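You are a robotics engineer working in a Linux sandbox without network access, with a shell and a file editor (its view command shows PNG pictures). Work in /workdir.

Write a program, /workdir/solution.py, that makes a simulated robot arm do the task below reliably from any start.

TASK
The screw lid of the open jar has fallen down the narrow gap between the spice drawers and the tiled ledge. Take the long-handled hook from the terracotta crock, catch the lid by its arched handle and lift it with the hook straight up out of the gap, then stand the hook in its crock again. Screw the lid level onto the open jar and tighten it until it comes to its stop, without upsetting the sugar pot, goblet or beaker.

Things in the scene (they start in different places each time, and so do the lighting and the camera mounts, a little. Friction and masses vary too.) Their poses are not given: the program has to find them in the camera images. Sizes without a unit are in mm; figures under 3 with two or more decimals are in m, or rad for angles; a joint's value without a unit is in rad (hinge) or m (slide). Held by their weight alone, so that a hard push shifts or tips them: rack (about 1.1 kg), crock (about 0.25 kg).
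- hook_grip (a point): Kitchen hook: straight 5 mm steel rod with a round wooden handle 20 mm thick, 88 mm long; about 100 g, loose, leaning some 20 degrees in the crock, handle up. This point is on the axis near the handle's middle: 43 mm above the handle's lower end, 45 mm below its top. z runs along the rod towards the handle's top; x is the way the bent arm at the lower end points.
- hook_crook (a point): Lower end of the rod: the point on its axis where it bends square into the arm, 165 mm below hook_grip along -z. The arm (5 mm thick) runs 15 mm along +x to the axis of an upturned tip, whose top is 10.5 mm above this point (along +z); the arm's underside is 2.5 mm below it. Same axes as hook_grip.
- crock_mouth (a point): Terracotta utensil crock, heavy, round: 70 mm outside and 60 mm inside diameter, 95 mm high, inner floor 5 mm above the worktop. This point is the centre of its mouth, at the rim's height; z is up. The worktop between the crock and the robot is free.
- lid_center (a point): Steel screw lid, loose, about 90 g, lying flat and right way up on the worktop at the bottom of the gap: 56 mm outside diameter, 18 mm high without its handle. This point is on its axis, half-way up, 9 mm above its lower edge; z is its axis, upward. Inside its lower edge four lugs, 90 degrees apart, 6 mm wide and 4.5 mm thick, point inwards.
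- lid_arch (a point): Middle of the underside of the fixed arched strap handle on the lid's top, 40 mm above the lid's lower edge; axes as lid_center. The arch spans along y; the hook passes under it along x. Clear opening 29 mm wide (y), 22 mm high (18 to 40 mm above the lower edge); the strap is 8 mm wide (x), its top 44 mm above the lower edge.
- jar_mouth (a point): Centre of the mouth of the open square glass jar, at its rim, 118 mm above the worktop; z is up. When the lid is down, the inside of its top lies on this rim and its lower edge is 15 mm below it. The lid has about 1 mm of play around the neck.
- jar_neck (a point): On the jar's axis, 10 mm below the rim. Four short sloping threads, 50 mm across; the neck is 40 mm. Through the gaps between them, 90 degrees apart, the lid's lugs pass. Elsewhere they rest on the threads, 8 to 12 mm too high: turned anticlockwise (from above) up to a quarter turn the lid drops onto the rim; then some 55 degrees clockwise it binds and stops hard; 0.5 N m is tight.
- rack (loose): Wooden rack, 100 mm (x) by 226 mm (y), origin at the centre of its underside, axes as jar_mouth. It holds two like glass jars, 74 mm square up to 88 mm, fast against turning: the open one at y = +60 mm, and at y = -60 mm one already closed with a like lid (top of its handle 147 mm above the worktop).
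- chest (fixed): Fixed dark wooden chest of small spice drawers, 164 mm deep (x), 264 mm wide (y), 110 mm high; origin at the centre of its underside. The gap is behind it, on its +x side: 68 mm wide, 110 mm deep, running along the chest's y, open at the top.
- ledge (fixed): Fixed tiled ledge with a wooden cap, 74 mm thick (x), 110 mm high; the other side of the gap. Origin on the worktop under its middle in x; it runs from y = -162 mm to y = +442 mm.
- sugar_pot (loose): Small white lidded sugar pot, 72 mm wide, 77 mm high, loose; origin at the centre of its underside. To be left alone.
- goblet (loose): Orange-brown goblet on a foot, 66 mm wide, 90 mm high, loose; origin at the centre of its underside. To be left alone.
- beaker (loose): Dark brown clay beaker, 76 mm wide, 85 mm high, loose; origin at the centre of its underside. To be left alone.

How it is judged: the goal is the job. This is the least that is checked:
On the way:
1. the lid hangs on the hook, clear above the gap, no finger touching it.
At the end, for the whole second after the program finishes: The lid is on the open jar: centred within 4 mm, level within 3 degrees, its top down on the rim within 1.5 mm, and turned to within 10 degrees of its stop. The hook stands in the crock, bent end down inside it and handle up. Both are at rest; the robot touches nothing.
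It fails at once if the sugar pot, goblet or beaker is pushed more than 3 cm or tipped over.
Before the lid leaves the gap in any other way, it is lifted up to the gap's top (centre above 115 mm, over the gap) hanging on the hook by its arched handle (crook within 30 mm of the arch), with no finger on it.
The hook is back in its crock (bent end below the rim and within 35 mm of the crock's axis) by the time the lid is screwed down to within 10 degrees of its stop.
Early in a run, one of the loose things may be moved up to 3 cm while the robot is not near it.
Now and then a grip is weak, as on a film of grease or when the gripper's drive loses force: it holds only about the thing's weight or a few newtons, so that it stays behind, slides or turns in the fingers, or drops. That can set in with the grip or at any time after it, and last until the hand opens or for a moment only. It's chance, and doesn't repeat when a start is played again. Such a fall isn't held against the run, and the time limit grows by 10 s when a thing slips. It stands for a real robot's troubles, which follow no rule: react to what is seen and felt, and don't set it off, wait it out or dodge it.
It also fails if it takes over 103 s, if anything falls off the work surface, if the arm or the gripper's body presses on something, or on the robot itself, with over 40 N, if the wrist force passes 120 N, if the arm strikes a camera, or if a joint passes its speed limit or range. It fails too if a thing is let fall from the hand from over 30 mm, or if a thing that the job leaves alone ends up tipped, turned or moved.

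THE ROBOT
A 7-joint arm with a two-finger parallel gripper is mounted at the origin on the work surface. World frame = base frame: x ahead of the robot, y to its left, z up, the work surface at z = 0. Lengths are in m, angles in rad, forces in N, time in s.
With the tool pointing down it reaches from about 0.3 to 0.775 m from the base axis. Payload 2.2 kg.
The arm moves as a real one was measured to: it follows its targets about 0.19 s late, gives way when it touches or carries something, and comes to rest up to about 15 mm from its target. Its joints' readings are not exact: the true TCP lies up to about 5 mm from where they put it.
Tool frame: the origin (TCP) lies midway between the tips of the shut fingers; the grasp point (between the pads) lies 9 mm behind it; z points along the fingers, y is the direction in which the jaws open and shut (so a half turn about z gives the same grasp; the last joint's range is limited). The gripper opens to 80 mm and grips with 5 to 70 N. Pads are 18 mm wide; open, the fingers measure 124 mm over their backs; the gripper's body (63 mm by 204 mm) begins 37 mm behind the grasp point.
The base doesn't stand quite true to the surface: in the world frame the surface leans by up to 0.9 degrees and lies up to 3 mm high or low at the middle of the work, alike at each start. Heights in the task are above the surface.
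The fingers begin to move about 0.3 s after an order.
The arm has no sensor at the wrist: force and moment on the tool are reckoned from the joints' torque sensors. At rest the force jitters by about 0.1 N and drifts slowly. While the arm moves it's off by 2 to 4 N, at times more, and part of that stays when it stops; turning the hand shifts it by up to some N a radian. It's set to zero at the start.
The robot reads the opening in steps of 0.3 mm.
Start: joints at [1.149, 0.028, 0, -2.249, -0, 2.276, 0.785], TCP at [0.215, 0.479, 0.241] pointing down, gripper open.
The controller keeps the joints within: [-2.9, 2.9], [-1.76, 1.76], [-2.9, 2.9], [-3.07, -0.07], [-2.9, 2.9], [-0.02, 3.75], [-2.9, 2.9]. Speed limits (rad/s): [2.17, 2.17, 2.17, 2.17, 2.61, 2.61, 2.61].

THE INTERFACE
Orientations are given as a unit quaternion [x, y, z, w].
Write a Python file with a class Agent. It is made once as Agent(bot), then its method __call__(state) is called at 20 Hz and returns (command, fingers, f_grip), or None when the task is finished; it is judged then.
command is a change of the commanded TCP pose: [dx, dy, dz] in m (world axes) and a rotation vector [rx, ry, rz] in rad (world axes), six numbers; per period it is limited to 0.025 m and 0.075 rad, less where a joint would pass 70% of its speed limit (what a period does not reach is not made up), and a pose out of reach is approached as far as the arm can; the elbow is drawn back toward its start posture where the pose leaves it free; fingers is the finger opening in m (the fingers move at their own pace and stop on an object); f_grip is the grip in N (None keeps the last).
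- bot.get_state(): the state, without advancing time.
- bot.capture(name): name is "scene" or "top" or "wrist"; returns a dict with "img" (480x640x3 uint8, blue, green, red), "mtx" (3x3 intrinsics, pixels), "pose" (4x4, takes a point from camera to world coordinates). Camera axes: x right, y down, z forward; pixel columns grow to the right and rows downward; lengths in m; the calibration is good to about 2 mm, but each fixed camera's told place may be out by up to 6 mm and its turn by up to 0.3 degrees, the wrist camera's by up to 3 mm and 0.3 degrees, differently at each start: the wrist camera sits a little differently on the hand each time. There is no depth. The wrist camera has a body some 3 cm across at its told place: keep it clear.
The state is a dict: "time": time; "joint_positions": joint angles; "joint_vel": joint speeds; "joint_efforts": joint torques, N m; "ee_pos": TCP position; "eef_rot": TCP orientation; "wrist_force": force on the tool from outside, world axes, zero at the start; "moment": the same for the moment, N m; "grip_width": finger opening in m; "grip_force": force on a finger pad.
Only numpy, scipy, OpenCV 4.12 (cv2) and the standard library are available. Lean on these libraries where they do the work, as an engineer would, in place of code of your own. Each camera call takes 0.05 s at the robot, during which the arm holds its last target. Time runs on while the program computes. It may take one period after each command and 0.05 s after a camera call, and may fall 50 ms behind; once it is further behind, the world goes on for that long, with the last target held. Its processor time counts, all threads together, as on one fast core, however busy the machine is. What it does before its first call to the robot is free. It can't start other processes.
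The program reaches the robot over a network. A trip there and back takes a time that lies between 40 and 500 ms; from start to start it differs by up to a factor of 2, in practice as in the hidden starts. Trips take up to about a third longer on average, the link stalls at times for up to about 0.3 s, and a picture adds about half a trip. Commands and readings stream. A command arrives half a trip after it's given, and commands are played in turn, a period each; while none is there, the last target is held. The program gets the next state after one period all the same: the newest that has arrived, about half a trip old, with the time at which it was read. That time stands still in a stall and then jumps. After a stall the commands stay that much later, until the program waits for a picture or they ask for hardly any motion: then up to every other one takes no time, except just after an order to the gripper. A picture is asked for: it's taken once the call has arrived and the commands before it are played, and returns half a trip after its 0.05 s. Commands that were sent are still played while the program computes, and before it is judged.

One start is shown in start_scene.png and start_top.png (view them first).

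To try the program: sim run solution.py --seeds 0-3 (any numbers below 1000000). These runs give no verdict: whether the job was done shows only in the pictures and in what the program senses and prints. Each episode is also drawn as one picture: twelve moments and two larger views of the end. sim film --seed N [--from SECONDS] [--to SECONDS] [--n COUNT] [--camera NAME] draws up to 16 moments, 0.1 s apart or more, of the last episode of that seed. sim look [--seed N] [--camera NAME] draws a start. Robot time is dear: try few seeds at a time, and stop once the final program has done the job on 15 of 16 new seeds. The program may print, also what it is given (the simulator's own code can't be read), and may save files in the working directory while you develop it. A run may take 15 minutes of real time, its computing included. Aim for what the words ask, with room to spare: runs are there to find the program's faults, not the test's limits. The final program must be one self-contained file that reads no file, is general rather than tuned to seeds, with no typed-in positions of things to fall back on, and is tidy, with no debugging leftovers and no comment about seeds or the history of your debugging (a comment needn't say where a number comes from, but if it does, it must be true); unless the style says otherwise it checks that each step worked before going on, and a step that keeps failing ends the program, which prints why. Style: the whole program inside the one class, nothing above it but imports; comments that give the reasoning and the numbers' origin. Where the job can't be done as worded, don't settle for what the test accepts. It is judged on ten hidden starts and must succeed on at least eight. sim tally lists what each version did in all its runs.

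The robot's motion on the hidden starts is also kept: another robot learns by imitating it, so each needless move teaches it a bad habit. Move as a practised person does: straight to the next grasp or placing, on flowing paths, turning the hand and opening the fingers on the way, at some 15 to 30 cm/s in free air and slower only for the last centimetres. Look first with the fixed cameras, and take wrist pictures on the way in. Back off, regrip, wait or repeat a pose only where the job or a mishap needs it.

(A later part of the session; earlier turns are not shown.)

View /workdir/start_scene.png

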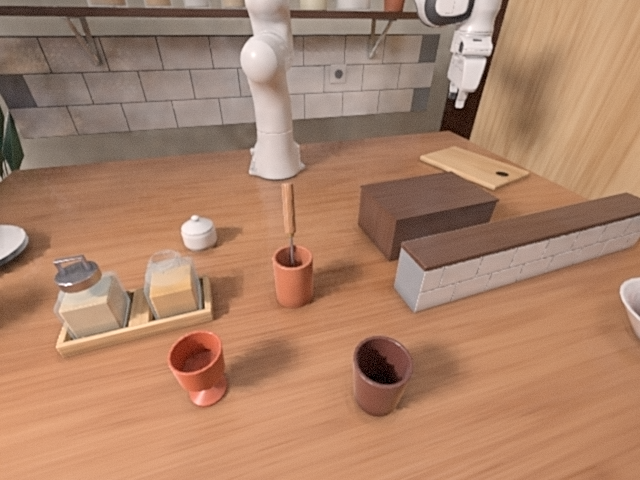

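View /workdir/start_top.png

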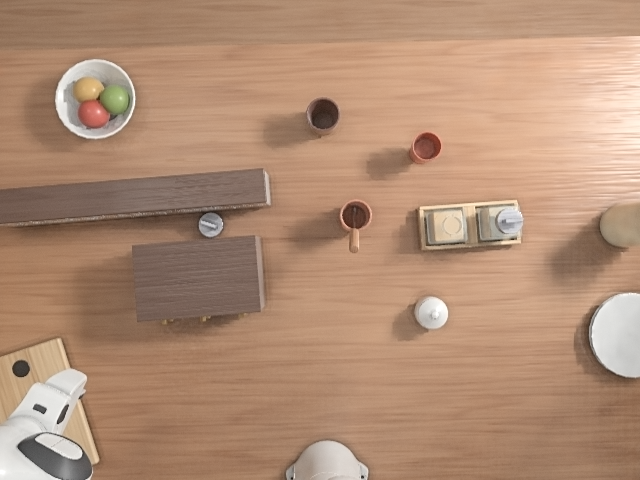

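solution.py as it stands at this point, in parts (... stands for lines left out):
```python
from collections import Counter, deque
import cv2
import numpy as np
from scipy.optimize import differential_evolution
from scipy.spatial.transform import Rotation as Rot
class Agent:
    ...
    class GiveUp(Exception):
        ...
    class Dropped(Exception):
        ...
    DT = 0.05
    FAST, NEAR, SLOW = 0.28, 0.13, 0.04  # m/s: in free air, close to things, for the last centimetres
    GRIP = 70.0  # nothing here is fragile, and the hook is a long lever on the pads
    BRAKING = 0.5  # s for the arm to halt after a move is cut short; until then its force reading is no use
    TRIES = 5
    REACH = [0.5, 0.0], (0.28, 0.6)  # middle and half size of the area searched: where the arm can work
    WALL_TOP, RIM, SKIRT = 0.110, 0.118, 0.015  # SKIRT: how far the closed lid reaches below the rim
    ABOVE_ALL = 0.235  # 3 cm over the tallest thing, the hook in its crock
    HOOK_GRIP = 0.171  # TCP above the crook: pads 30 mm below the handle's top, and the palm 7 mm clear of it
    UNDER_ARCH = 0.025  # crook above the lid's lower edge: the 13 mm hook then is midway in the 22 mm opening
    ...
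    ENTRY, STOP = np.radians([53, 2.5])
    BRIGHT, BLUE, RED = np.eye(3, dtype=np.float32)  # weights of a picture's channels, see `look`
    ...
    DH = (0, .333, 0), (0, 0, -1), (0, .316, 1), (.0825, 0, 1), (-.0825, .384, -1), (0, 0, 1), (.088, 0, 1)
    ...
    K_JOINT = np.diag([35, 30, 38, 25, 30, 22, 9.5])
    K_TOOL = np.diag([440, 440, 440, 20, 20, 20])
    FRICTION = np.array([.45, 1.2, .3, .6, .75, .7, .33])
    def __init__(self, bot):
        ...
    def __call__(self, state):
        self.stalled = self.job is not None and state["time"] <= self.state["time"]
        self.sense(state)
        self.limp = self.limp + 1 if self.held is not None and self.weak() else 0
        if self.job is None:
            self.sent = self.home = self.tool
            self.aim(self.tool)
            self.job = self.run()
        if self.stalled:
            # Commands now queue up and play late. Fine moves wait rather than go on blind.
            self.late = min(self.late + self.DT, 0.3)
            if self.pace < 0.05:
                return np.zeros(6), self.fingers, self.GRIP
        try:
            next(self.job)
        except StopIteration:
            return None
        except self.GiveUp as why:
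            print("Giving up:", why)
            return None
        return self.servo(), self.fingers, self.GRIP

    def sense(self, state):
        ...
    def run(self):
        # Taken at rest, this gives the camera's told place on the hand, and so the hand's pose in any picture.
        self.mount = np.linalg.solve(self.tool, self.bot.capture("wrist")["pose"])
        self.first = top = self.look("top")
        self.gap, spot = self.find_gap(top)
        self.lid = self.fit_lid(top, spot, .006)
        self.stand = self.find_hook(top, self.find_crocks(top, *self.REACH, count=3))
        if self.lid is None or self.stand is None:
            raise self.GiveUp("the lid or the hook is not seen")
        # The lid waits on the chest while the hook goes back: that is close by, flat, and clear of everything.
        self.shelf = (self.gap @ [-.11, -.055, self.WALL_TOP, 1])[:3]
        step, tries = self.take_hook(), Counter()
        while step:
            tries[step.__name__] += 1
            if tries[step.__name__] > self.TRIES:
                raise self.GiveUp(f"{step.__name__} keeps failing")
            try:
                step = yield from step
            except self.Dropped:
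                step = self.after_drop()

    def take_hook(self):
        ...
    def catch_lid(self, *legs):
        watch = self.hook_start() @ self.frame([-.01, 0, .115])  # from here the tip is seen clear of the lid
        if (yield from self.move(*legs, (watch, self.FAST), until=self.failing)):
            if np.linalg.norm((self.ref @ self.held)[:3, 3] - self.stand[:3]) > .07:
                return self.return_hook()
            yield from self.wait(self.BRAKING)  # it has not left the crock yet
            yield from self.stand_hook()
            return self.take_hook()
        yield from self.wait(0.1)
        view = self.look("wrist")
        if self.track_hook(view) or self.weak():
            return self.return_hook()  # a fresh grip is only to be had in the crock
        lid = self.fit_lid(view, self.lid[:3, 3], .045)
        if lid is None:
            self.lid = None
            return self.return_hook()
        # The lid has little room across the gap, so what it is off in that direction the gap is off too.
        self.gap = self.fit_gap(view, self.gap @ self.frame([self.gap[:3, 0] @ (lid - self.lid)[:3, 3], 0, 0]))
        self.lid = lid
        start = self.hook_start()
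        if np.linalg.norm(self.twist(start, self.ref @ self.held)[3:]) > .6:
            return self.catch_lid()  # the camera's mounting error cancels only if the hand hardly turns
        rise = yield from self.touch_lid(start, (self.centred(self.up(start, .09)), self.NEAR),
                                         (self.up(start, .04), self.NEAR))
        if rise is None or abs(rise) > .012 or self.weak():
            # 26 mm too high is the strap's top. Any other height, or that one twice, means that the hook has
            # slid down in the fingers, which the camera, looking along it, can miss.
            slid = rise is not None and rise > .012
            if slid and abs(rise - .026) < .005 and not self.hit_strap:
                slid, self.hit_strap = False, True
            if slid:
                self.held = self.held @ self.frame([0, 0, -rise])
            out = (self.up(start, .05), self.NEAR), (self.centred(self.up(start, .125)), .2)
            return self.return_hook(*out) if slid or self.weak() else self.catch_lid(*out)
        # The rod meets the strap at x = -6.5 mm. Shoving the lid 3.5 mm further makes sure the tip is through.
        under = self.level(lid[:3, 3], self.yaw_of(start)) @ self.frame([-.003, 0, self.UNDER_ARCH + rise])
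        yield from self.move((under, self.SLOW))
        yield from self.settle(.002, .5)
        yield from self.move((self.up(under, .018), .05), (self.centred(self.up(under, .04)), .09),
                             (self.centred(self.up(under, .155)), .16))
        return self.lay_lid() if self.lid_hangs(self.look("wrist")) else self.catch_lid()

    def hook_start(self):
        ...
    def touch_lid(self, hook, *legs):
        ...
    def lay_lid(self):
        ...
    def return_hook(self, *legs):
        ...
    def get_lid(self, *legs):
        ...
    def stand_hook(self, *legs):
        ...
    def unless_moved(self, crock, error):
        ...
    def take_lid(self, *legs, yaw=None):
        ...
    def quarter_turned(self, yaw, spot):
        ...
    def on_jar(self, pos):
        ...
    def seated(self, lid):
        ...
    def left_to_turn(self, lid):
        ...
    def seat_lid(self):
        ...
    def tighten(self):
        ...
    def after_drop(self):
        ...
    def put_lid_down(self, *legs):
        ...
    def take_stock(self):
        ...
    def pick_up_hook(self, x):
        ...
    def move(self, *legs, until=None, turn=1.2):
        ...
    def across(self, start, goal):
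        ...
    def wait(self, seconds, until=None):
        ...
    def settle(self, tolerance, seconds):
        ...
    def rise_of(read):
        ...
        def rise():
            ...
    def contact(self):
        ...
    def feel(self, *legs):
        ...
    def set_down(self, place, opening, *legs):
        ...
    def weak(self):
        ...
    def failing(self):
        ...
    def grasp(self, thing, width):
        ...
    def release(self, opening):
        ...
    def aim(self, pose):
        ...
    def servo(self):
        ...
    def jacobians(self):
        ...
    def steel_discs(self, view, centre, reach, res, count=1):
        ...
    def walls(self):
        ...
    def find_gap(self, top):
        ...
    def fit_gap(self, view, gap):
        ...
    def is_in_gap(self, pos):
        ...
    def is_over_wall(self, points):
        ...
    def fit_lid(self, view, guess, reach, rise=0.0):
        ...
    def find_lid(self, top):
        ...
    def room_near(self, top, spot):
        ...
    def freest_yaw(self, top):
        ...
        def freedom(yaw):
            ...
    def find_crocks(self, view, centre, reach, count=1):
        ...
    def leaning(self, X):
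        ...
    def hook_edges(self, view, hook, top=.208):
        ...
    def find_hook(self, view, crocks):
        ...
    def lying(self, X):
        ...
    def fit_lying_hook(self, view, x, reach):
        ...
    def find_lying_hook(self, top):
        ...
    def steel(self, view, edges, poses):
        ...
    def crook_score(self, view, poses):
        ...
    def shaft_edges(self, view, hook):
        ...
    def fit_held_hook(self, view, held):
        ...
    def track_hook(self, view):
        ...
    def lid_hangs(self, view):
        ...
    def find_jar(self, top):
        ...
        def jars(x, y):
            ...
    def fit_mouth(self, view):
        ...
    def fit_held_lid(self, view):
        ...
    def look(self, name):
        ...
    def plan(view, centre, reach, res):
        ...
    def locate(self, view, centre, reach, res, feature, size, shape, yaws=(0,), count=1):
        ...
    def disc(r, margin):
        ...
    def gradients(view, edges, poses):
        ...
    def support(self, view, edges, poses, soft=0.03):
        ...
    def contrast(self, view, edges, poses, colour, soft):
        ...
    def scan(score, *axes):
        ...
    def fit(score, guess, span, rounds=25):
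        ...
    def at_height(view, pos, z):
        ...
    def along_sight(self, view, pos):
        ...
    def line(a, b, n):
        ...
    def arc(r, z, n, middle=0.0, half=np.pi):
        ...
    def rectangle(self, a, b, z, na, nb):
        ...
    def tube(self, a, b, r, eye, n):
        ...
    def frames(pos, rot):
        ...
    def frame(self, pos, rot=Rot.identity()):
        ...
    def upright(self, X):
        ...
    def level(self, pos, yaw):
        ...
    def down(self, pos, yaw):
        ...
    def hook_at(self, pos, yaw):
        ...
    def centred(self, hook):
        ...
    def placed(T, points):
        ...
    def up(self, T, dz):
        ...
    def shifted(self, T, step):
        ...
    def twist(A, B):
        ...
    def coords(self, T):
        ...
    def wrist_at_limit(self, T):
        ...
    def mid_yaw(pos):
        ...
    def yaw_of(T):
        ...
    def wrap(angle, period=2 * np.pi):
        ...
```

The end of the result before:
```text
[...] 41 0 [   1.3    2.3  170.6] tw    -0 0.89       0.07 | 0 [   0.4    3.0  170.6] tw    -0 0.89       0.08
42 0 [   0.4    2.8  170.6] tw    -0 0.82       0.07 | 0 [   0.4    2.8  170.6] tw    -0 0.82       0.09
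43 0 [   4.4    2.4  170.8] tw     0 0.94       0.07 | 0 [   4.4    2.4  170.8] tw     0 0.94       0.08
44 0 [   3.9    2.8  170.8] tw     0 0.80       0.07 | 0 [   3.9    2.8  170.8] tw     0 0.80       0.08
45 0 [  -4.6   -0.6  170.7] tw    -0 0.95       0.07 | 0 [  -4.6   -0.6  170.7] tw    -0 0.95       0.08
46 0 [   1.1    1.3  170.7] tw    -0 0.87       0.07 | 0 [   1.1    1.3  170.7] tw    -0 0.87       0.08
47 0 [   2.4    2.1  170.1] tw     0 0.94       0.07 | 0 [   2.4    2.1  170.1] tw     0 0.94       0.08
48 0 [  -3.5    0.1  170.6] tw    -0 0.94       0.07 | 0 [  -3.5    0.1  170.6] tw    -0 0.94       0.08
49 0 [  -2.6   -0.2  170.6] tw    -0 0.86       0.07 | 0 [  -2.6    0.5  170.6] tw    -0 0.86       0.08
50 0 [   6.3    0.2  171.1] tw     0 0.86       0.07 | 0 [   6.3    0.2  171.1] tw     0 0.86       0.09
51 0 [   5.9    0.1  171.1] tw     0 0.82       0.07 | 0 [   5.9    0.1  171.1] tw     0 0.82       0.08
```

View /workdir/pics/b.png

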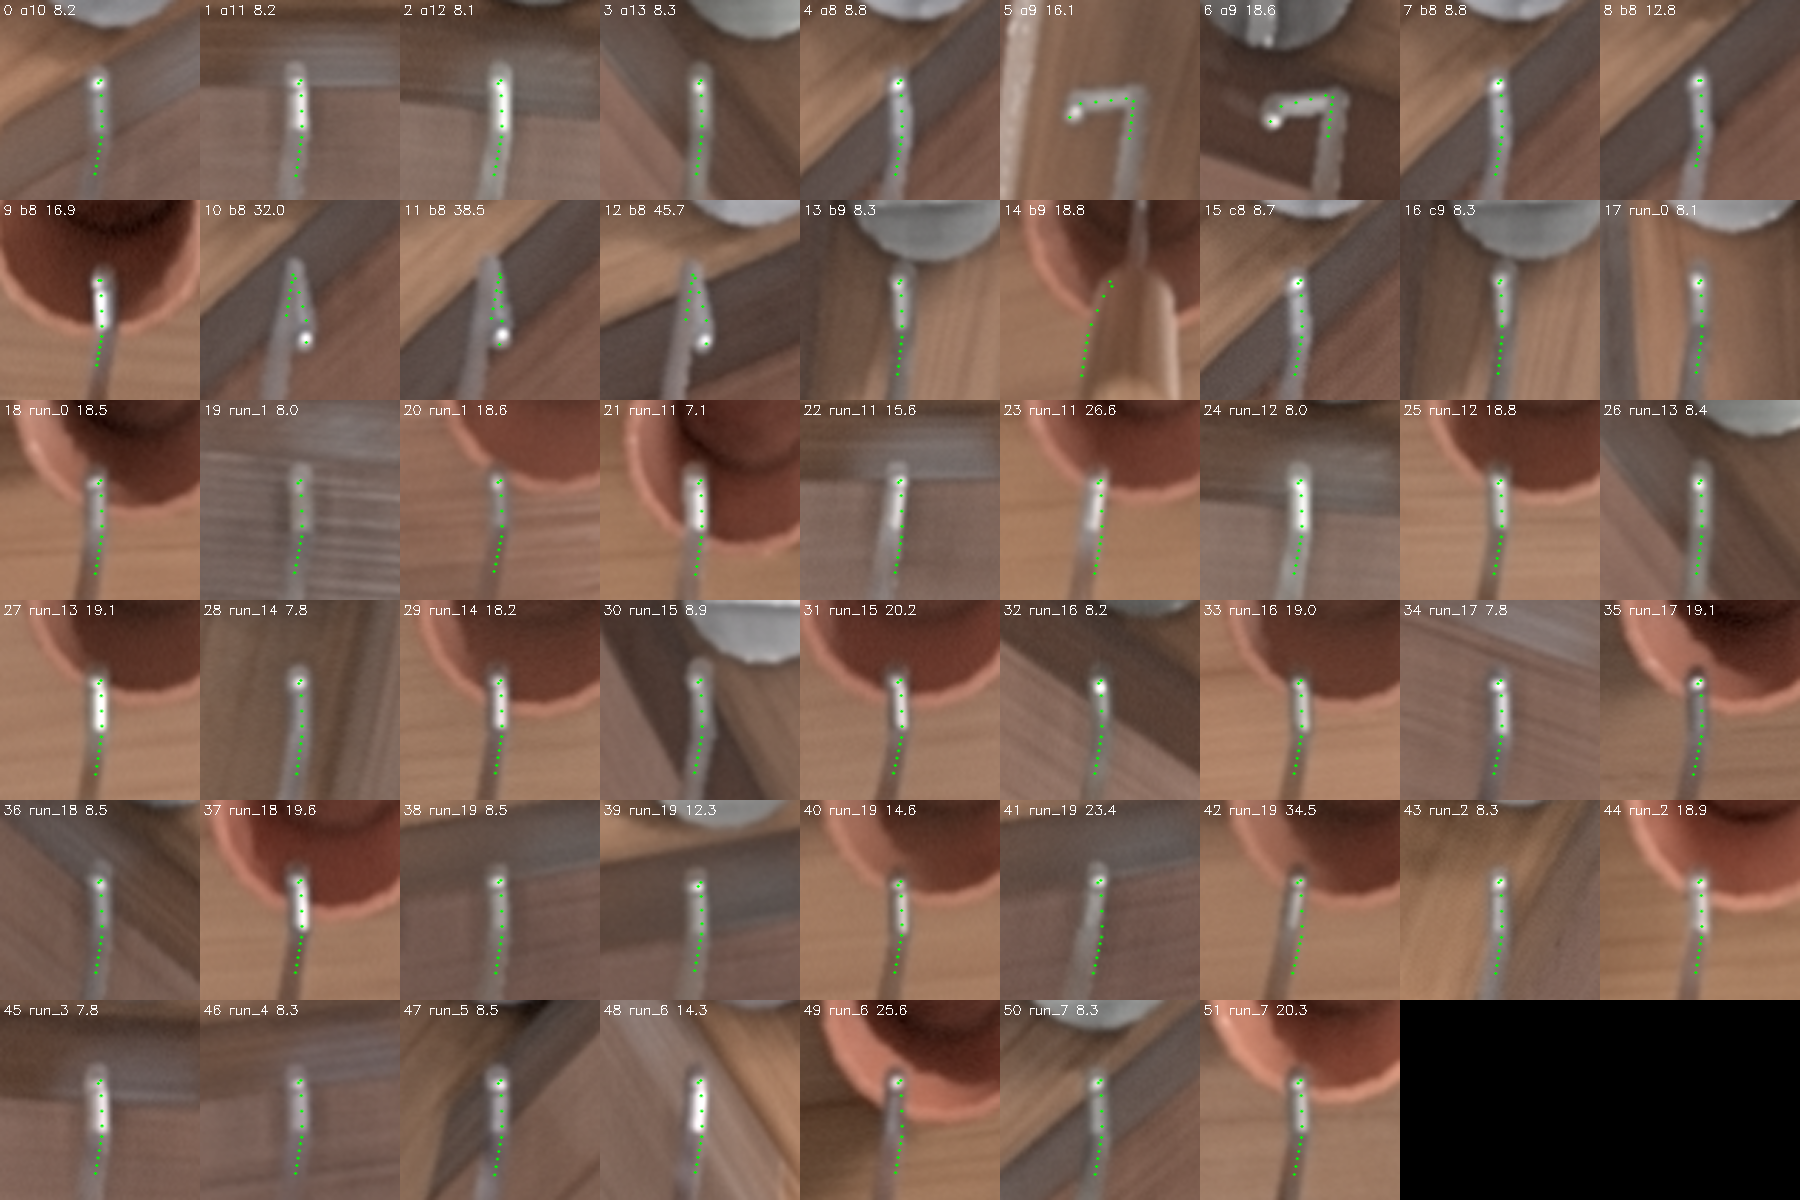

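```bash
cd /workdir && cp dev/try.py solution.py && python3 - <<'P'
s=open('solution.py').read()
def rep(a,b,n=1):
    global s
    assert s.count(a)==n,(a,s.count(a))
    s=s.replace(a,b)
rep('''        nose, glint = (self.arc(r, z, 5, 0, half) + [.015, 0, 0] for r, z, half in ((.0025, .002, .9), (.0013, .009, 1.5)))
        glint = np.maximum(self.contrast(view, glint, poses, self.BRIGHT, .25) - .15, 0)
''','''        nose, spot = self.arc(.0025, .002, 5, 0, .9) + [.015, 0, 0], self.arc(.0013, .009, 5, 0, 1.5) + [.015, 0, 0]
        glint = np.maximum(self.contrast(view, spot, poses, self.BRIGHT, .25) - .15, 0)
''')
rep('''Shoving the lid 3.5 mm further''','''Shoving the lid 4.5 mm further''')
rep("self.frame([-.003, 0, self.UNDER_ARCH + rise])","self.frame([-.002, 0, self.UNDER_ARCH + rise])")
rep('''        if self.job is None:
            self.sent''','''        if self.limp == 1:
            print(f"The grip has weakened at {state['time']:.1f} s.")
        if self.job is None:
            self.sent''')
rep('''                step = self.after_drop()
''','''                step = self.after_drop()
        print(f"Done, by way of: {', '.join(f'{name} x{n}' for name, n in tries.items())}.")
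''')
open('solution.py','w').write(s)
P
awk 'length>120{print FILENAME": "FNR": "length}' solution.py; sed -n 436,830p solution.py
```

```text

    # ---------------------------------------------------------------- moving and gripping

    def move(self, *legs, until=None, turn=1.2):
        """Runs through (pose, speed) legs without stopping; True if `until` cut it short. The poses are those
        of the thing held, else of the tool. `turn` (rad/s) stays below the controller's 1.5."""
        points, times = [self.coords(self.ref)], [0.0]
        for pose, speed in legs:
            points.append(self.coords(pose if self.held is None else pose @ np.linalg.inv(self.held)))
            d = points[-1] - points[-2]
            times.append(times[-1] + max(np.linalg.norm(d[:3]) / speed, np.linalg.norm(d[3:5]) / 0.6,
                                         np.linalg.norm(d[3:]) / turn, 1e-3))
        # Averaging over up to half a second rounds the corners and eases the start and the stop.
        n = int(np.clip(max(speed for _, speed in legs) / 0.025, 3, 10))
        window = np.hanning(n + 2)[1:-1]
        clock = np.arange(2 - n, times[-1] / self.DT + n) * self.DT
        path = [np.convolve(np.interp(clock, times, c), window / window.sum(), "valid") for c in np.transpose(points)]
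        for p in np.transpose(path):
            self.ref = self.shifted(self.down(p[:3], p[5]), [0, 0, 0, p[3], p[4]])
            if (yield from self.wait(self.DT, until)):
                return True
        return False

    def across(self, start, goal):
        """Legs of an arc over everything: upright at an end that is down among the things, else slanting."""
        d = self.twist(goal, start)
        if np.linalg.norm(d[:2]) < .07:
            return []
        shares = (.22 if start[2, 3] > .1 else 0), (.8 if goal[2, 3] > .1 else 1)
        return [(self.up(self.shifted(start, k * d), self.ABOVE_ALL - start[2, 3] - k * d[2]), self.FAST)
                for k in shares]

    def wait(self, seconds, until=None):
        for _ in range(round(seconds / self.DT)):
            yield
            if self.held is not None and self.state["grip_width"] < self.width - 0.008:
                raise self.Dropped()
            if until and until():
                return True
        return False

    def settle(self, tolerance, seconds):
        yield from self.wait(seconds, lambda: np.linalg.norm(((self.tool - self.ref) @ self.held)[:3, 3]) < tolerance)

    @staticmethod
    def rise_of(read):
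        """A function giving, once a period, a reading's rise over half a second, which is free of its drift."""
        past = deque([read()] * 14, 14)

        def rise():
            past.append(read())
            return past[-1] - np.median(list(past)[:6])
        return rise

    def contact(self):
        """A test for something in the way below. A moving arm's force is off by up to 4 N, so a light touch
        counts only if it has also halted the arm."""
        rise = self.rise_of(lambda: self.state["wrist_force"][2])
        halted = lambda: np.linalg.norm(self.jacobians()[0][:3] @ self.state["joint_vel"]) < 0.012
        return lambda: rise() > (2.5 if halted() else 7)

    def feel(self, *legs):
        """Moves down until something is felt, and leaves the height to the arm's own springiness."""
        touched = self.contact()
        self.stiff[2] = 0
        return (yield from self.move(*legs, until=touched)) or (yield from self.wait(0.4, touched))

    def set_down(self, place, opening, *legs):
        """Lowers the thing held and lets go. A touch well above its place may have been the arm's own jolt, and
        is believed only when felt again from rest."""
        height = lambda: (self.tool @ self.held - place)[2, 3]
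        yield from self.feel(*legs)
        if height() > .012:
            self.aim(self.tool)
            yield from self.wait(self.BRAKING)
            yield from self.feel((legs[-1][0], self.SLOW))
        if height() > .045:  # more than a slide in the fingers can explain
            raise self.GiveUp("something is in the way of setting down")
        self.aim(self.tool)
        yield from self.release(opening)

    def weak(self):
        return self.state["grip_force"] < 0.8 * self.GRIP

    def failing(self):
        """Weak for 0.3 s. What a shorter lapse has done, the next picture shows."""
        return self.limp > 6

    def grasp(self, thing, width):
        """True if the fingers close firmly at this width (as read in trials; the pads give a little)."""
        self.fingers = 0.0
        yield from self.wait(0.3)
        yield from self.wait(1.2, lambda: not self.weak())
        yield from self.wait(self.DT)
        self.held, self.width = np.linalg.solve(self.tool, thing), self.state["grip_width"]
        return abs(self.width - width) < 0.003 and not self.weak()

    def release(self, opening):
        self.held, self.fingers = None, opening
        self.stiff[:] = 0
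        yield from self.wait(1.5, lambda: self.state["grip_width"] > min(self.width + 0.008, opening - 0.002))
        self.stiff[:] = 1

    def aim(self, pose):
        """Sets the reference pose and restarts the servo's prediction from where the arm is."""
        self.ref, self.refs, self.model = pose, deque([pose] * 20, 20), self.tool

    def servo(self):
        """The command that brings the tool to the reference pose to about 0.5 mm, in spite of dry friction that
        leaves it several mm short. Gains and delays were tuned on a model of the arm fitted to logged moves."""
        speed = self.twist(self.ref, self.refs[-1]) / self.DT
        self.pace = np.linalg.norm(speed[:3])
        self.late = max(0.0, self.late - (self.pace < 0.005) * self.DT / 2)  # the queue drains at rest
        # The error is taken against where an ideal arm would be by now, so that mere lag is not corrected;
        # as that lag is uncertain, up to a period's travel along the path does not count either.
        self.refs.append(self.ref)
        due = self.refs[-1 - min(round((np.median(self.trips) + self.late + 0.14) / self.DT), 19)]
        step = 0.3 * self.twist(due, self.model)
        self.model = self.shifted(self.model, step)
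        error = self.twist(self.model, self.tool)
        weighted = step * [1, 1, 1, .01, .01, .01]  # a radian counts as 0.1 m
        error -= step * np.clip(error @ weighted / (step @ weighted + 1e-12), -1, 1)
        error *= self.stiff * (not self.stalled)
        calm = 1 / (1 + step @ weighted / (0.06 * self.DT) ** 2)  # feedback fades out above 6 cm/s
        limit = np.array([.02, .02, .02, .06, .06, .06])
        self.trim = np.clip(self.trim + calm * self.DT * error * [1.4, 1.4, 1.4, .6, .6, .6], -limit, limit)
        # Each joint is pushed the way it should go by a little less than its friction. The elbow's slow drift
        # back to its start posture counts too: joints that it keeps moving are not stuck, and would hunt.
        J, J_spring = self.jacobians()
        inverse, elbow = np.linalg.pinv(J), self.state["joint_positions"][2]
        drift = (np.eye(7) - inverse @ J)[:, 2] * (np.clip(elbow, -.02, .02) - elbow)
        way = np.tanh((inverse @ (error + 0.3 * speed) + 0.4 * drift + 0.03 * self.state["joint_vel"]) / 0.004)
        self.push += 0.7 * (0.85 * self.FRICTION * way - self.push)
        lead = J @ np.linalg.solve(self.K_JOINT + J_spring.T @ self.K_TOOL @ J_spring, self.push)
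        command = self.twist(self.shifted(self.ref, self.trim + 0.4 * calm * error + lead), self.sent)
        # Within the controller's limits, so that what was sent is what it has.
        command /= max(1, np.linalg.norm(command[:3]) / 0.024, np.linalg.norm(command[3:]) / 0.072)
        self.sent = self.shifted(self.sent, command)
        return command

    def jacobians(self):
        """At the TCP, and at the point near the flange where the fit put the tool spring."""
        T, axes, origins = np.eye(4), [], []
        for (a, d, sa), q in zip(self.DH, self.state["joint_positions"]):
            ca, c, s = 1 - abs(sa), np.cos(q), np.sin(q)
            T = T @ [[c, -s, 0, a], [s * ca, c * ca, -sa, -d * sa], [s * sa, c * sa, ca, d * ca], [0, 0, 0, 1]]
            axes.append(T[:3, 2])
            origins.append(T[:3, 3])
        return [np.vstack([np.cross(axes, T[:3, 3] + T[:3, 2] * reach - origins).T, np.transpose(axes)])
                for reach in (0.219, 0.125)]

    # ---------------------------------------------------------------- finding the things
    # Limits on scores lie well below what the things scored in trial pictures.

    def steel_discs(self, view, centre, reach, res, count=1):
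        """Places of lids lying at the centre's height, with their contrast: steel is bluer than wood."""
        peaks = self.locate(view, np.add(centre, [0, 0, .018]), reach, res, lambda f: f @ self.BLUE, .036,
                            self.disc(.028, .007), count=count)
        return [(pos - [0, 0, .018], contrast) for pos, _, contrast in peaks]

    def walls(self):
        """The long top edges of chest and ledge in the gap's frame, which lies mid-gap on the worktop."""
        return np.vstack([self.line([x, -.08, .11], [x, .08, .11], 11) for x in (-.198, -.034, .034, .108)])

    def find_gap(self, top):
        """The gap's frame and the lid's place. The chest alone can be faint: it is sought around the lid."""
        trials = []
        for lid, contrast in self.steel_discs(top, [*self.REACH[0], 0], self.REACH[1], .003, count=4):
            x, score = self.scan(lambda X: self.support(top, self.walls(), self.upright(X)),
                                 lid[0] + np.linspace(-.008, .008, 5), lid[1], 0, np.radians(np.arange(-30, 31)))
            trials.append((score * contrast, lid, self.level(x[:3], x[3])))
        quality, lid, gap = max(trials, key=lambda trial: trial[0])
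        if quality < .1:
            raise self.GiveUp("no lid is seen in the gap")
        chest = self.rectangle(.164, .264, .11, 10, 14) - [.116, 0, 0]
        x, _ = self.scan(lambda X: self.support(top, chest, gap @ self.upright(X)), 0, np.arange(-.13, .13, .002), 0, 0)
        return gap @ self.frame(x[:3]), lid

    def fit_gap(self, view, gap):
        x, _ = self.scan(lambda X: self.support(view, self.walls(), gap @ self.upright(X)),
                         np.linspace(-.008, .008, 33), 0, (-.003, 0, .003), np.linspace(-.04, .04, 11))
        return gap @ self.level([x[0], 0, 0], x[3])

    def is_in_gap(self, pos):
        x, y, _, _ = np.linalg.solve(self.gap, [*pos, 1])
        return pos[2] < .05 and abs(x) < .04 and abs(y) < .15

    def is_over_wall(self, points):
        x, y, _ = np.moveaxis((points - self.gap[:3, 3]) @ self.gap[:3, :3], -1, 0)
        return (abs(x + .116) < .082) & (abs(y) < .132) | (abs(x - .071) < .037) & (y > -.162)

    def fit_lid(self, view, guess, reach, rise=0.0):
        """The pose of an upright lid within `reach` of the guess and `rise` of its height, or None."""
        (pos, contrast), = self.steel_discs(view, guess, reach, .001)
        top, strap = self.arc(.028, .018, 40), self.rectangle(.008, .036, .044, 3, 12)  # 36 mm: from pictures
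        place = self.along_sight(view, pos)
        x, round_score = self.fit(lambda X: self.support(view, top, place(X), .1),
                                  np.zeros(4), [.003, .003, rise, 0], 15)
        arch, near = lambda X: self.support(view, strap, place(X), .015), np.array([-.001, 0, .001])
        s, _ = self.scan(arch, x[0] + near, x[1] + near, x[2], np.radians(np.arange(0, 180, 2)))
        s, arch_score = self.fit(arch, s, [.001, .001, 0, .06], 10)
        return place(np.r_[x[:3], s[3]][None])[0] if contrast > .1 and round_score + arch_score > .8 else None

    def find_lid(self, top):
        """The loose lid, wherever it has come to rest upright."""
        closed = self.at_height(top, (self.jar @ [0, -.12, -self.SKIRT, 1])[:3], 0)
        for pos, _ in self.steel_discs(top, [*self.REACH[0], 0], self.REACH[1], .003, count=5):
            raised = self.at_height(top, pos, self.WALL_TOP)
            if self.is_over_wall(raised) or self.on_jar(raised):
                pos = raised
            lid = self.fit_lid(top, pos, .006) if np.linalg.norm(pos - closed) > .04 else None
            if lid is not None:
                return lid
        raise self.GiveUp("the lid is not seen lying upright")

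    def room_near(self, top, spot):
        """A function giving, for points around a thing on the worktop, their distance from whatever else stands
        there, up to 3 cm."""
        res = .004
        plan, corner = self.plan(top, spot + [0, 0, .06], .22, res)
        grid = np.dstack([*np.indices(plan.shape[:2]) * res, np.zeros(plan.shape[:2])]) + [*corner, 0]
        unlike_wood = (abs(plan - np.median(plan, (0, 1))) > [.5, .2, .15]).any(2)
        handle = (self.leaning(self.stand[None])[0] @ [0, 0, .2, 1])[:2]
        taken = (unlike_wood & (np.linalg.norm(grid - spot, axis=2) > .045) | self.is_over_wall(grid)
                 | (np.linalg.norm(grid[..., :2] - handle, axis=2) < .02))
        room = np.minimum(cv2.distanceTransform(np.uint8(~taken), cv2.DIST_L2, 3) * res, .03)
        return lambda pose, points: room[tuple(np.int32((self.placed(pose, points)[:, :2] - corner) / res).T)]

    def freest_yaw(self, top):
        """The grip on a lid on the worktop that keeps hand and camera furthest from whatever stands about."""
        spot = self.lid[:3, 3]
        room = self.room_near(top, spot)
        outline = np.vstack([self.rectangle(.063, .204, 0, 4, 12), self.arc(.015, 0, 8) + self.mount[:3, 3]])[:, 0]

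        def freedom(yaw):
            clear = room(self.down(spot, yaw), outline)
            return clear.min() + clear.mean() - .002 * abs(yaw)
        return max(self.quarter_turned(self.yaw_of(self.lid), spot) + np.arange(-4, 10) * np.pi / 8, key=freedom)

    def find_crocks(self, view, centre, reach, count=1):
        """Places of red, round mouths; over the whole worktop the goblet's is among them."""
        rim = np.vstack([self.arc(r, .095, 24) for r in (.03, .035)])
        peaks = self.locate(view, [*centre[:2], .095], reach, .003, lambda f: f @ self.RED, .05,
                            self.disc(.035, .012), count=count)
        fits = [self.fit(lambda X: self.support(view, rim, self.upright(X)), [*pos[:2], 0, 0], [.012, .012, 0, 0], 14)
                for pos, _, _ in peaks]
        return [x[:3] for x, score in fits if score > .4]

    def leaning(self, X):
        """Hook poses, crook on the crock's floor and rod on its rim. A row is the crock's place (3), the
        azimuth at which the rod touches, its lean, and how far it leans askew of that azimuth."""
        azimuth, lean, skew = X[:, 3:6].T
        rot = Rot.from_euler("ZY", np.c_[azimuth + skew + np.pi, -lean])
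        rim = X[:, :3] + np.c_[.0273 * np.cos(azimuth), .0273 * np.sin(azimuth), np.full(len(X), .095)]
        return self.frames(rim - rot.apply([0, 0, 1]) * .0875 / np.cos(lean)[:, None], rot)

    def hook_edges(self, view, hook, top=.208):
        """Outlines of rod and handle from this camera. The faceted handle looks 9.6 mm in radius in pictures."""
        eye = np.linalg.solve(hook, view["pose"][:, 3])[:3]
        return self.tube([0, 0, .01], [0, 0, .09], .0025, eye, 8), self.tube([0, 0, .125], [0, 0, top], .0096, eye, 10)

    def find_hook(self, view, crocks):
        """The hook leaning in one of these crocks, as a row for `leaning`, or None."""
        if not crocks:
            return None
        sides = np.vstack([self.line([0, s * r, a], [0, s * r, b], 8)
                           for s in (1, -1) for r, a, b in ((.0025, .02, .1), (.0096, .125, .205))])
        x, _ = max((self.scan(lambda X: self.support(view, sides, self.leaning(X)), *crock,
                              np.radians(np.arange(0, 360, 2)), (.36, .44, .53), (-.15, 0, .15)) for crock in crocks),
                   key=lambda trial: trial[1])
        edges = np.vstack([*self.hook_edges(view, self.leaning(x[None])[0]), self.arc(.0093, .21, 12)])
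        # One view says little about the lean. With its tip against the wall the hook leans 0.435 rad.
        x, score = self.fit(lambda X: self.support(view, edges, self.leaning(X)) - (X[:, 4] - .435) ** 2
                            - .2 * X[:, 5] ** 2, [*x[:4], .46, x[5]], [0, 0, 0, .12, .14, .2], 30)
        return x if score > .4 else None

    def lying(self, X):
        """Poses of a hook lying on crook and handle, x taken as up; a row is its middle's place and its heading."""
        return self.upright(X) @ self.frame([-.105, 0, .0025], Rot.from_euler("zy", [np.pi, np.pi / 2 - .06]))

    def fit_lying_hook(self, view, x, reach):
        rod, handle = self.hook_edges(view, self.lying(x[None])[0])
        handle = np.vstack([handle, *(self.line([0, -.007, z], [0, .007, z], 4) for z in (.122, .21))])
        score = lambda T: (self.contrast(view, rod, T, self.BLUE, .03) + self.support(view, handle, T)) / 2
        moved = lambda X: np.c_[x[:3] + X[:, :3] @ self.level(x[:3], x[3])[:3, :3].T, x[3] + X[:, 3]]
        d, _ = self.scan(lambda X: score(self.lying(moved(X))), 0, np.arange(-reach, reach, .001), 0,
                         np.linspace(-.1, .1, 15))
        d, best = self.fit(lambda X: score(self.lying(moved(X))), d, [reach, .002, 0, .02])
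        return moved(d[None])[0], best

    def find_lying_hook(self, top):
        """A fallen hook: its rod is a steel line that was not in the first picture. The rack is blanked out
        with a 40 mm margin, as it leaves such lines if it has been moved."""
        rack = self.placed(self.jar, self.rectangle(.18, .306, -.07, 1, 1)[:, 0] - [0, .06, 0])
        rack = np.int32(cv2.perspectiveTransform(rack[None], top["P"]))
        change = dict(top, f=cv2.fillPoly(top["f"] - self.first["f"], rack, 0))
        line = lambda x, y: ((abs(x) < .055) & (abs(y) < .003), (abs(x) < .055) & (abs(abs(y) - .009) < .003))
        bluer, trials = lambda f: np.clip(f @ self.BLUE, 0, .15), []
        for pos, yaw, _ in self.locate(change, [*self.REACH[0], 0], self.REACH[1], .003, bluer, .06, line,
                                       np.radians(np.arange(0, 180, 3)), count=3):
            raised = self.at_height(top, pos, self.WALL_TOP)
            pos = raised if self.is_over_wall(raised) else pos
            for heading in yaw, yaw + np.pi:  # the hook's middle is 44 mm from the rod's
                x = np.r_[(self.level(pos, heading) @ [.044, 0, 0, 1])[:3], heading]
                trials.append(self.fit_lying_hook(top, x, .02))
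        x, score = max(trials, key=lambda trial: trial[1])
        if score < .35 or self.is_in_gap(x[:3]):
            raise self.GiveUp("the hook has fallen where the hand cannot get at it")
        # The tilted hand is lower than the things about for some 13 cm beyond the grip.
        grip = self.level(x[:3], x[3]) @ self.frame([.083, 0, 0])
        hand = self.rectangle(.12, .204, 0, 8, 12)[:, 0] + [.07, 0, 0]
        if x[2] < .05 and self.room_near(top, grip[:3, 3])(grip, hand).min() == 0:
            raise self.GiveUp("there is no room for the hand at the fallen hook")
        return x

    def steel(self, view, edges, poses):
        return self.support(view, edges, poses) + self.contrast(view, edges, poses, self.BLUE, .05)

    def crook_score(self, view, poses):
        """The bent arm from above: a bright, bluish bar with a round nose. In most light the tip's top glints,
        which counts where it is stronger than a plain edge."""
        shiny = lambda edges: sum(self.contrast(view, edges, poses, c, .05) for c in (self.BRIGHT, self.BLUE))
        arm, beyond = (self.tube([a, 0, 0], [b, 0, 0], .0022, np.array([0, 0, 1]), 5)
                       for a, b in ((.004, .0145), (.0175, .0225)))
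        nose, spot = self.arc(.0025, .002, 5, 0, .9) + [.015, 0, 0], self.arc(.0013, .009, 5, 0, 1.5) + [.015, 0, 0]
        glint = np.maximum(self.contrast(view, spot, poses, self.BRIGHT, .25) - .15, 0)
        return shiny(arm) + (shiny(nose) - np.maximum(shiny(beyond), 0)) / 2 + 7 * glint

    def shaft_edges(self, view, hook):
        """Rod, and handle up to the fingers with its lower end."""
        eye = np.linalg.solve(hook, view["pose"][:, 3])
        rod, sides = self.hook_edges(view, hook, top=.165)
        return rod, np.vstack([sides, self.arc(.0096, .122, 14, np.arctan2(eye[1], eye[0]), 1.1)])

    def fit_held_hook(self, view, held):
        """Corrects the hook's pose in the hand by some mm: first the handle's place, then swing and twist."""
        tool = view["tool"]
        twist = self.yaw_of(tool) - self.yaw_of(tool @ held)
        hook = tool @ held @ self.level([0, 0, 0], twist)  # its x is now the tool's, along which it can swing
        rod, handle = self.shaft_edges(view, hook)
        steps = np.linspace(-.005, .005, 25)
        end, handle_score = self.scan(lambda X: self.support(view, handle, hook @ self.upright(X))
                                      + self.steel(view, rod, hook @ self.upright(X)) / 4, steps, steps, 0, 0)
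        shaft = lambda X: hook @ self.frames(end[:3] + X[:, :3], Rot.from_euler("yx", X[:, :2] / [-.122, .122]))
        crook = lambda X: shaft(X) @ self.upright(X * [0, 0, 0, 1])
        score = lambda X: (self.steel(view, rod, shaft(X)) / 4 + self.crook_score(view, crook(X)) / 2
                           - 200 * X[:, 0] ** 2)  # a small swing is the likelier
        swings = np.linspace(-.018, .018, 41)
        x, tip_score = self.scan(score, swings, np.linspace(-.004, .004, 13), 0, -twist)
        other, other_score = self.scan(score, swings, x[1] + np.array([-.001, 0, .001]), 0,
                                       np.radians(np.arange(24, 340, 12)) - twist)
        if other_score > tip_score + .25:  # only a mishap twists it, so the picture must be plain about that
            x, tip_score = other, other_score
        return np.linalg.solve(tool, crook(x[None])[0]), min(handle_score, tip_score)

    def track_hook(self, view):
        """Updates the hook's pose in the hand. True if it has slid or swung enough to need a new grip."""
        held, score = self.fit_held_hook(view, self.held)
        if score < .65:
            rod, handle = self.shaft_edges(view, view["tool"] @ self.held)
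            # It can swing about the pads' axis and slide along its own. A row is swing, side shift, slide.
            slipped = lambda X: (self.frames(X * [0, 1, 0] - [0, 0, .009], Rot.from_euler("y", X[:, :1]))
                                 @ self.frame([0, 0, .009]) @ self.held @ self.frames(X * [0, 0, -1], Rot.identity()))
            seen = lambda T: (self.support(view, handle, T) + self.steel(view, rod, T) / 4
                              + self.crook_score(view, T) / 4)
            x, _ = self.scan(lambda X: seen(view["tool"] @ slipped(X)), np.radians(np.arange(-26, 27, .8)),
                             (-.002, 0, .002), np.arange(-.006, .04, .002))
            other, other_score = self.fit_held_hook(view, slipped(x[None])[0])
            if other_score > score:
                held = other
        change, self.held = self.twist(held, self.held), held
        return abs(change[2]) > .01 or np.linalg.norm(change[3:5]) > .15

    def lid_hangs(self, view):
        """A steel disc of the size it has on the hook stands out more than one of its size on the worktop."""
        below = (view["tool"] @ self.held @ [.0075, 0, -.0375, 1])[:3]
        (_, hanging), = self.steel_discs(view, below, .018, .002)
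        (_, lying), = self.steel_discs(view, [*below[:2], 0], .04, .002)
        return hanging > max(.15, lying)

    def find_jar(self, top):
        """The frame of the open jar's mouth."""
        def jars(x, y):
            d = np.maximum(abs(x), abs(abs(y) - .06)) - .037
            return d < 0, (d > 0) & (d < .03)
        glassy = lambda f: f @ (self.BRIGHT / 2 + self.BLUE)
        (pos, yaw, _), = self.locate(top, [*self.REACH[0], .088], self.REACH[1], .005, glassy, .14, jars,
                                     np.radians(np.arange(-40, 41, 5)))
        # The rack's rail (18 mm high, judging by pictures) and the closed lid.
        edges = np.vstack([self.rectangle(.1, .226, .018, 10, 20), self.arc(.028, .121, 30) - [0, .06, 0]])
        x, score = self.fit(lambda X: self.support(top, edges, self.upright(X)),
                            [*pos[:2], 0, yaw], [.012, .018, 0, .1], 35)
        if score < .35:
            raise self.GiveUp("the rack is not seen")
        return self.level(x[:3], x[3]) @ self.frame([0, .06, self.RIM])
```

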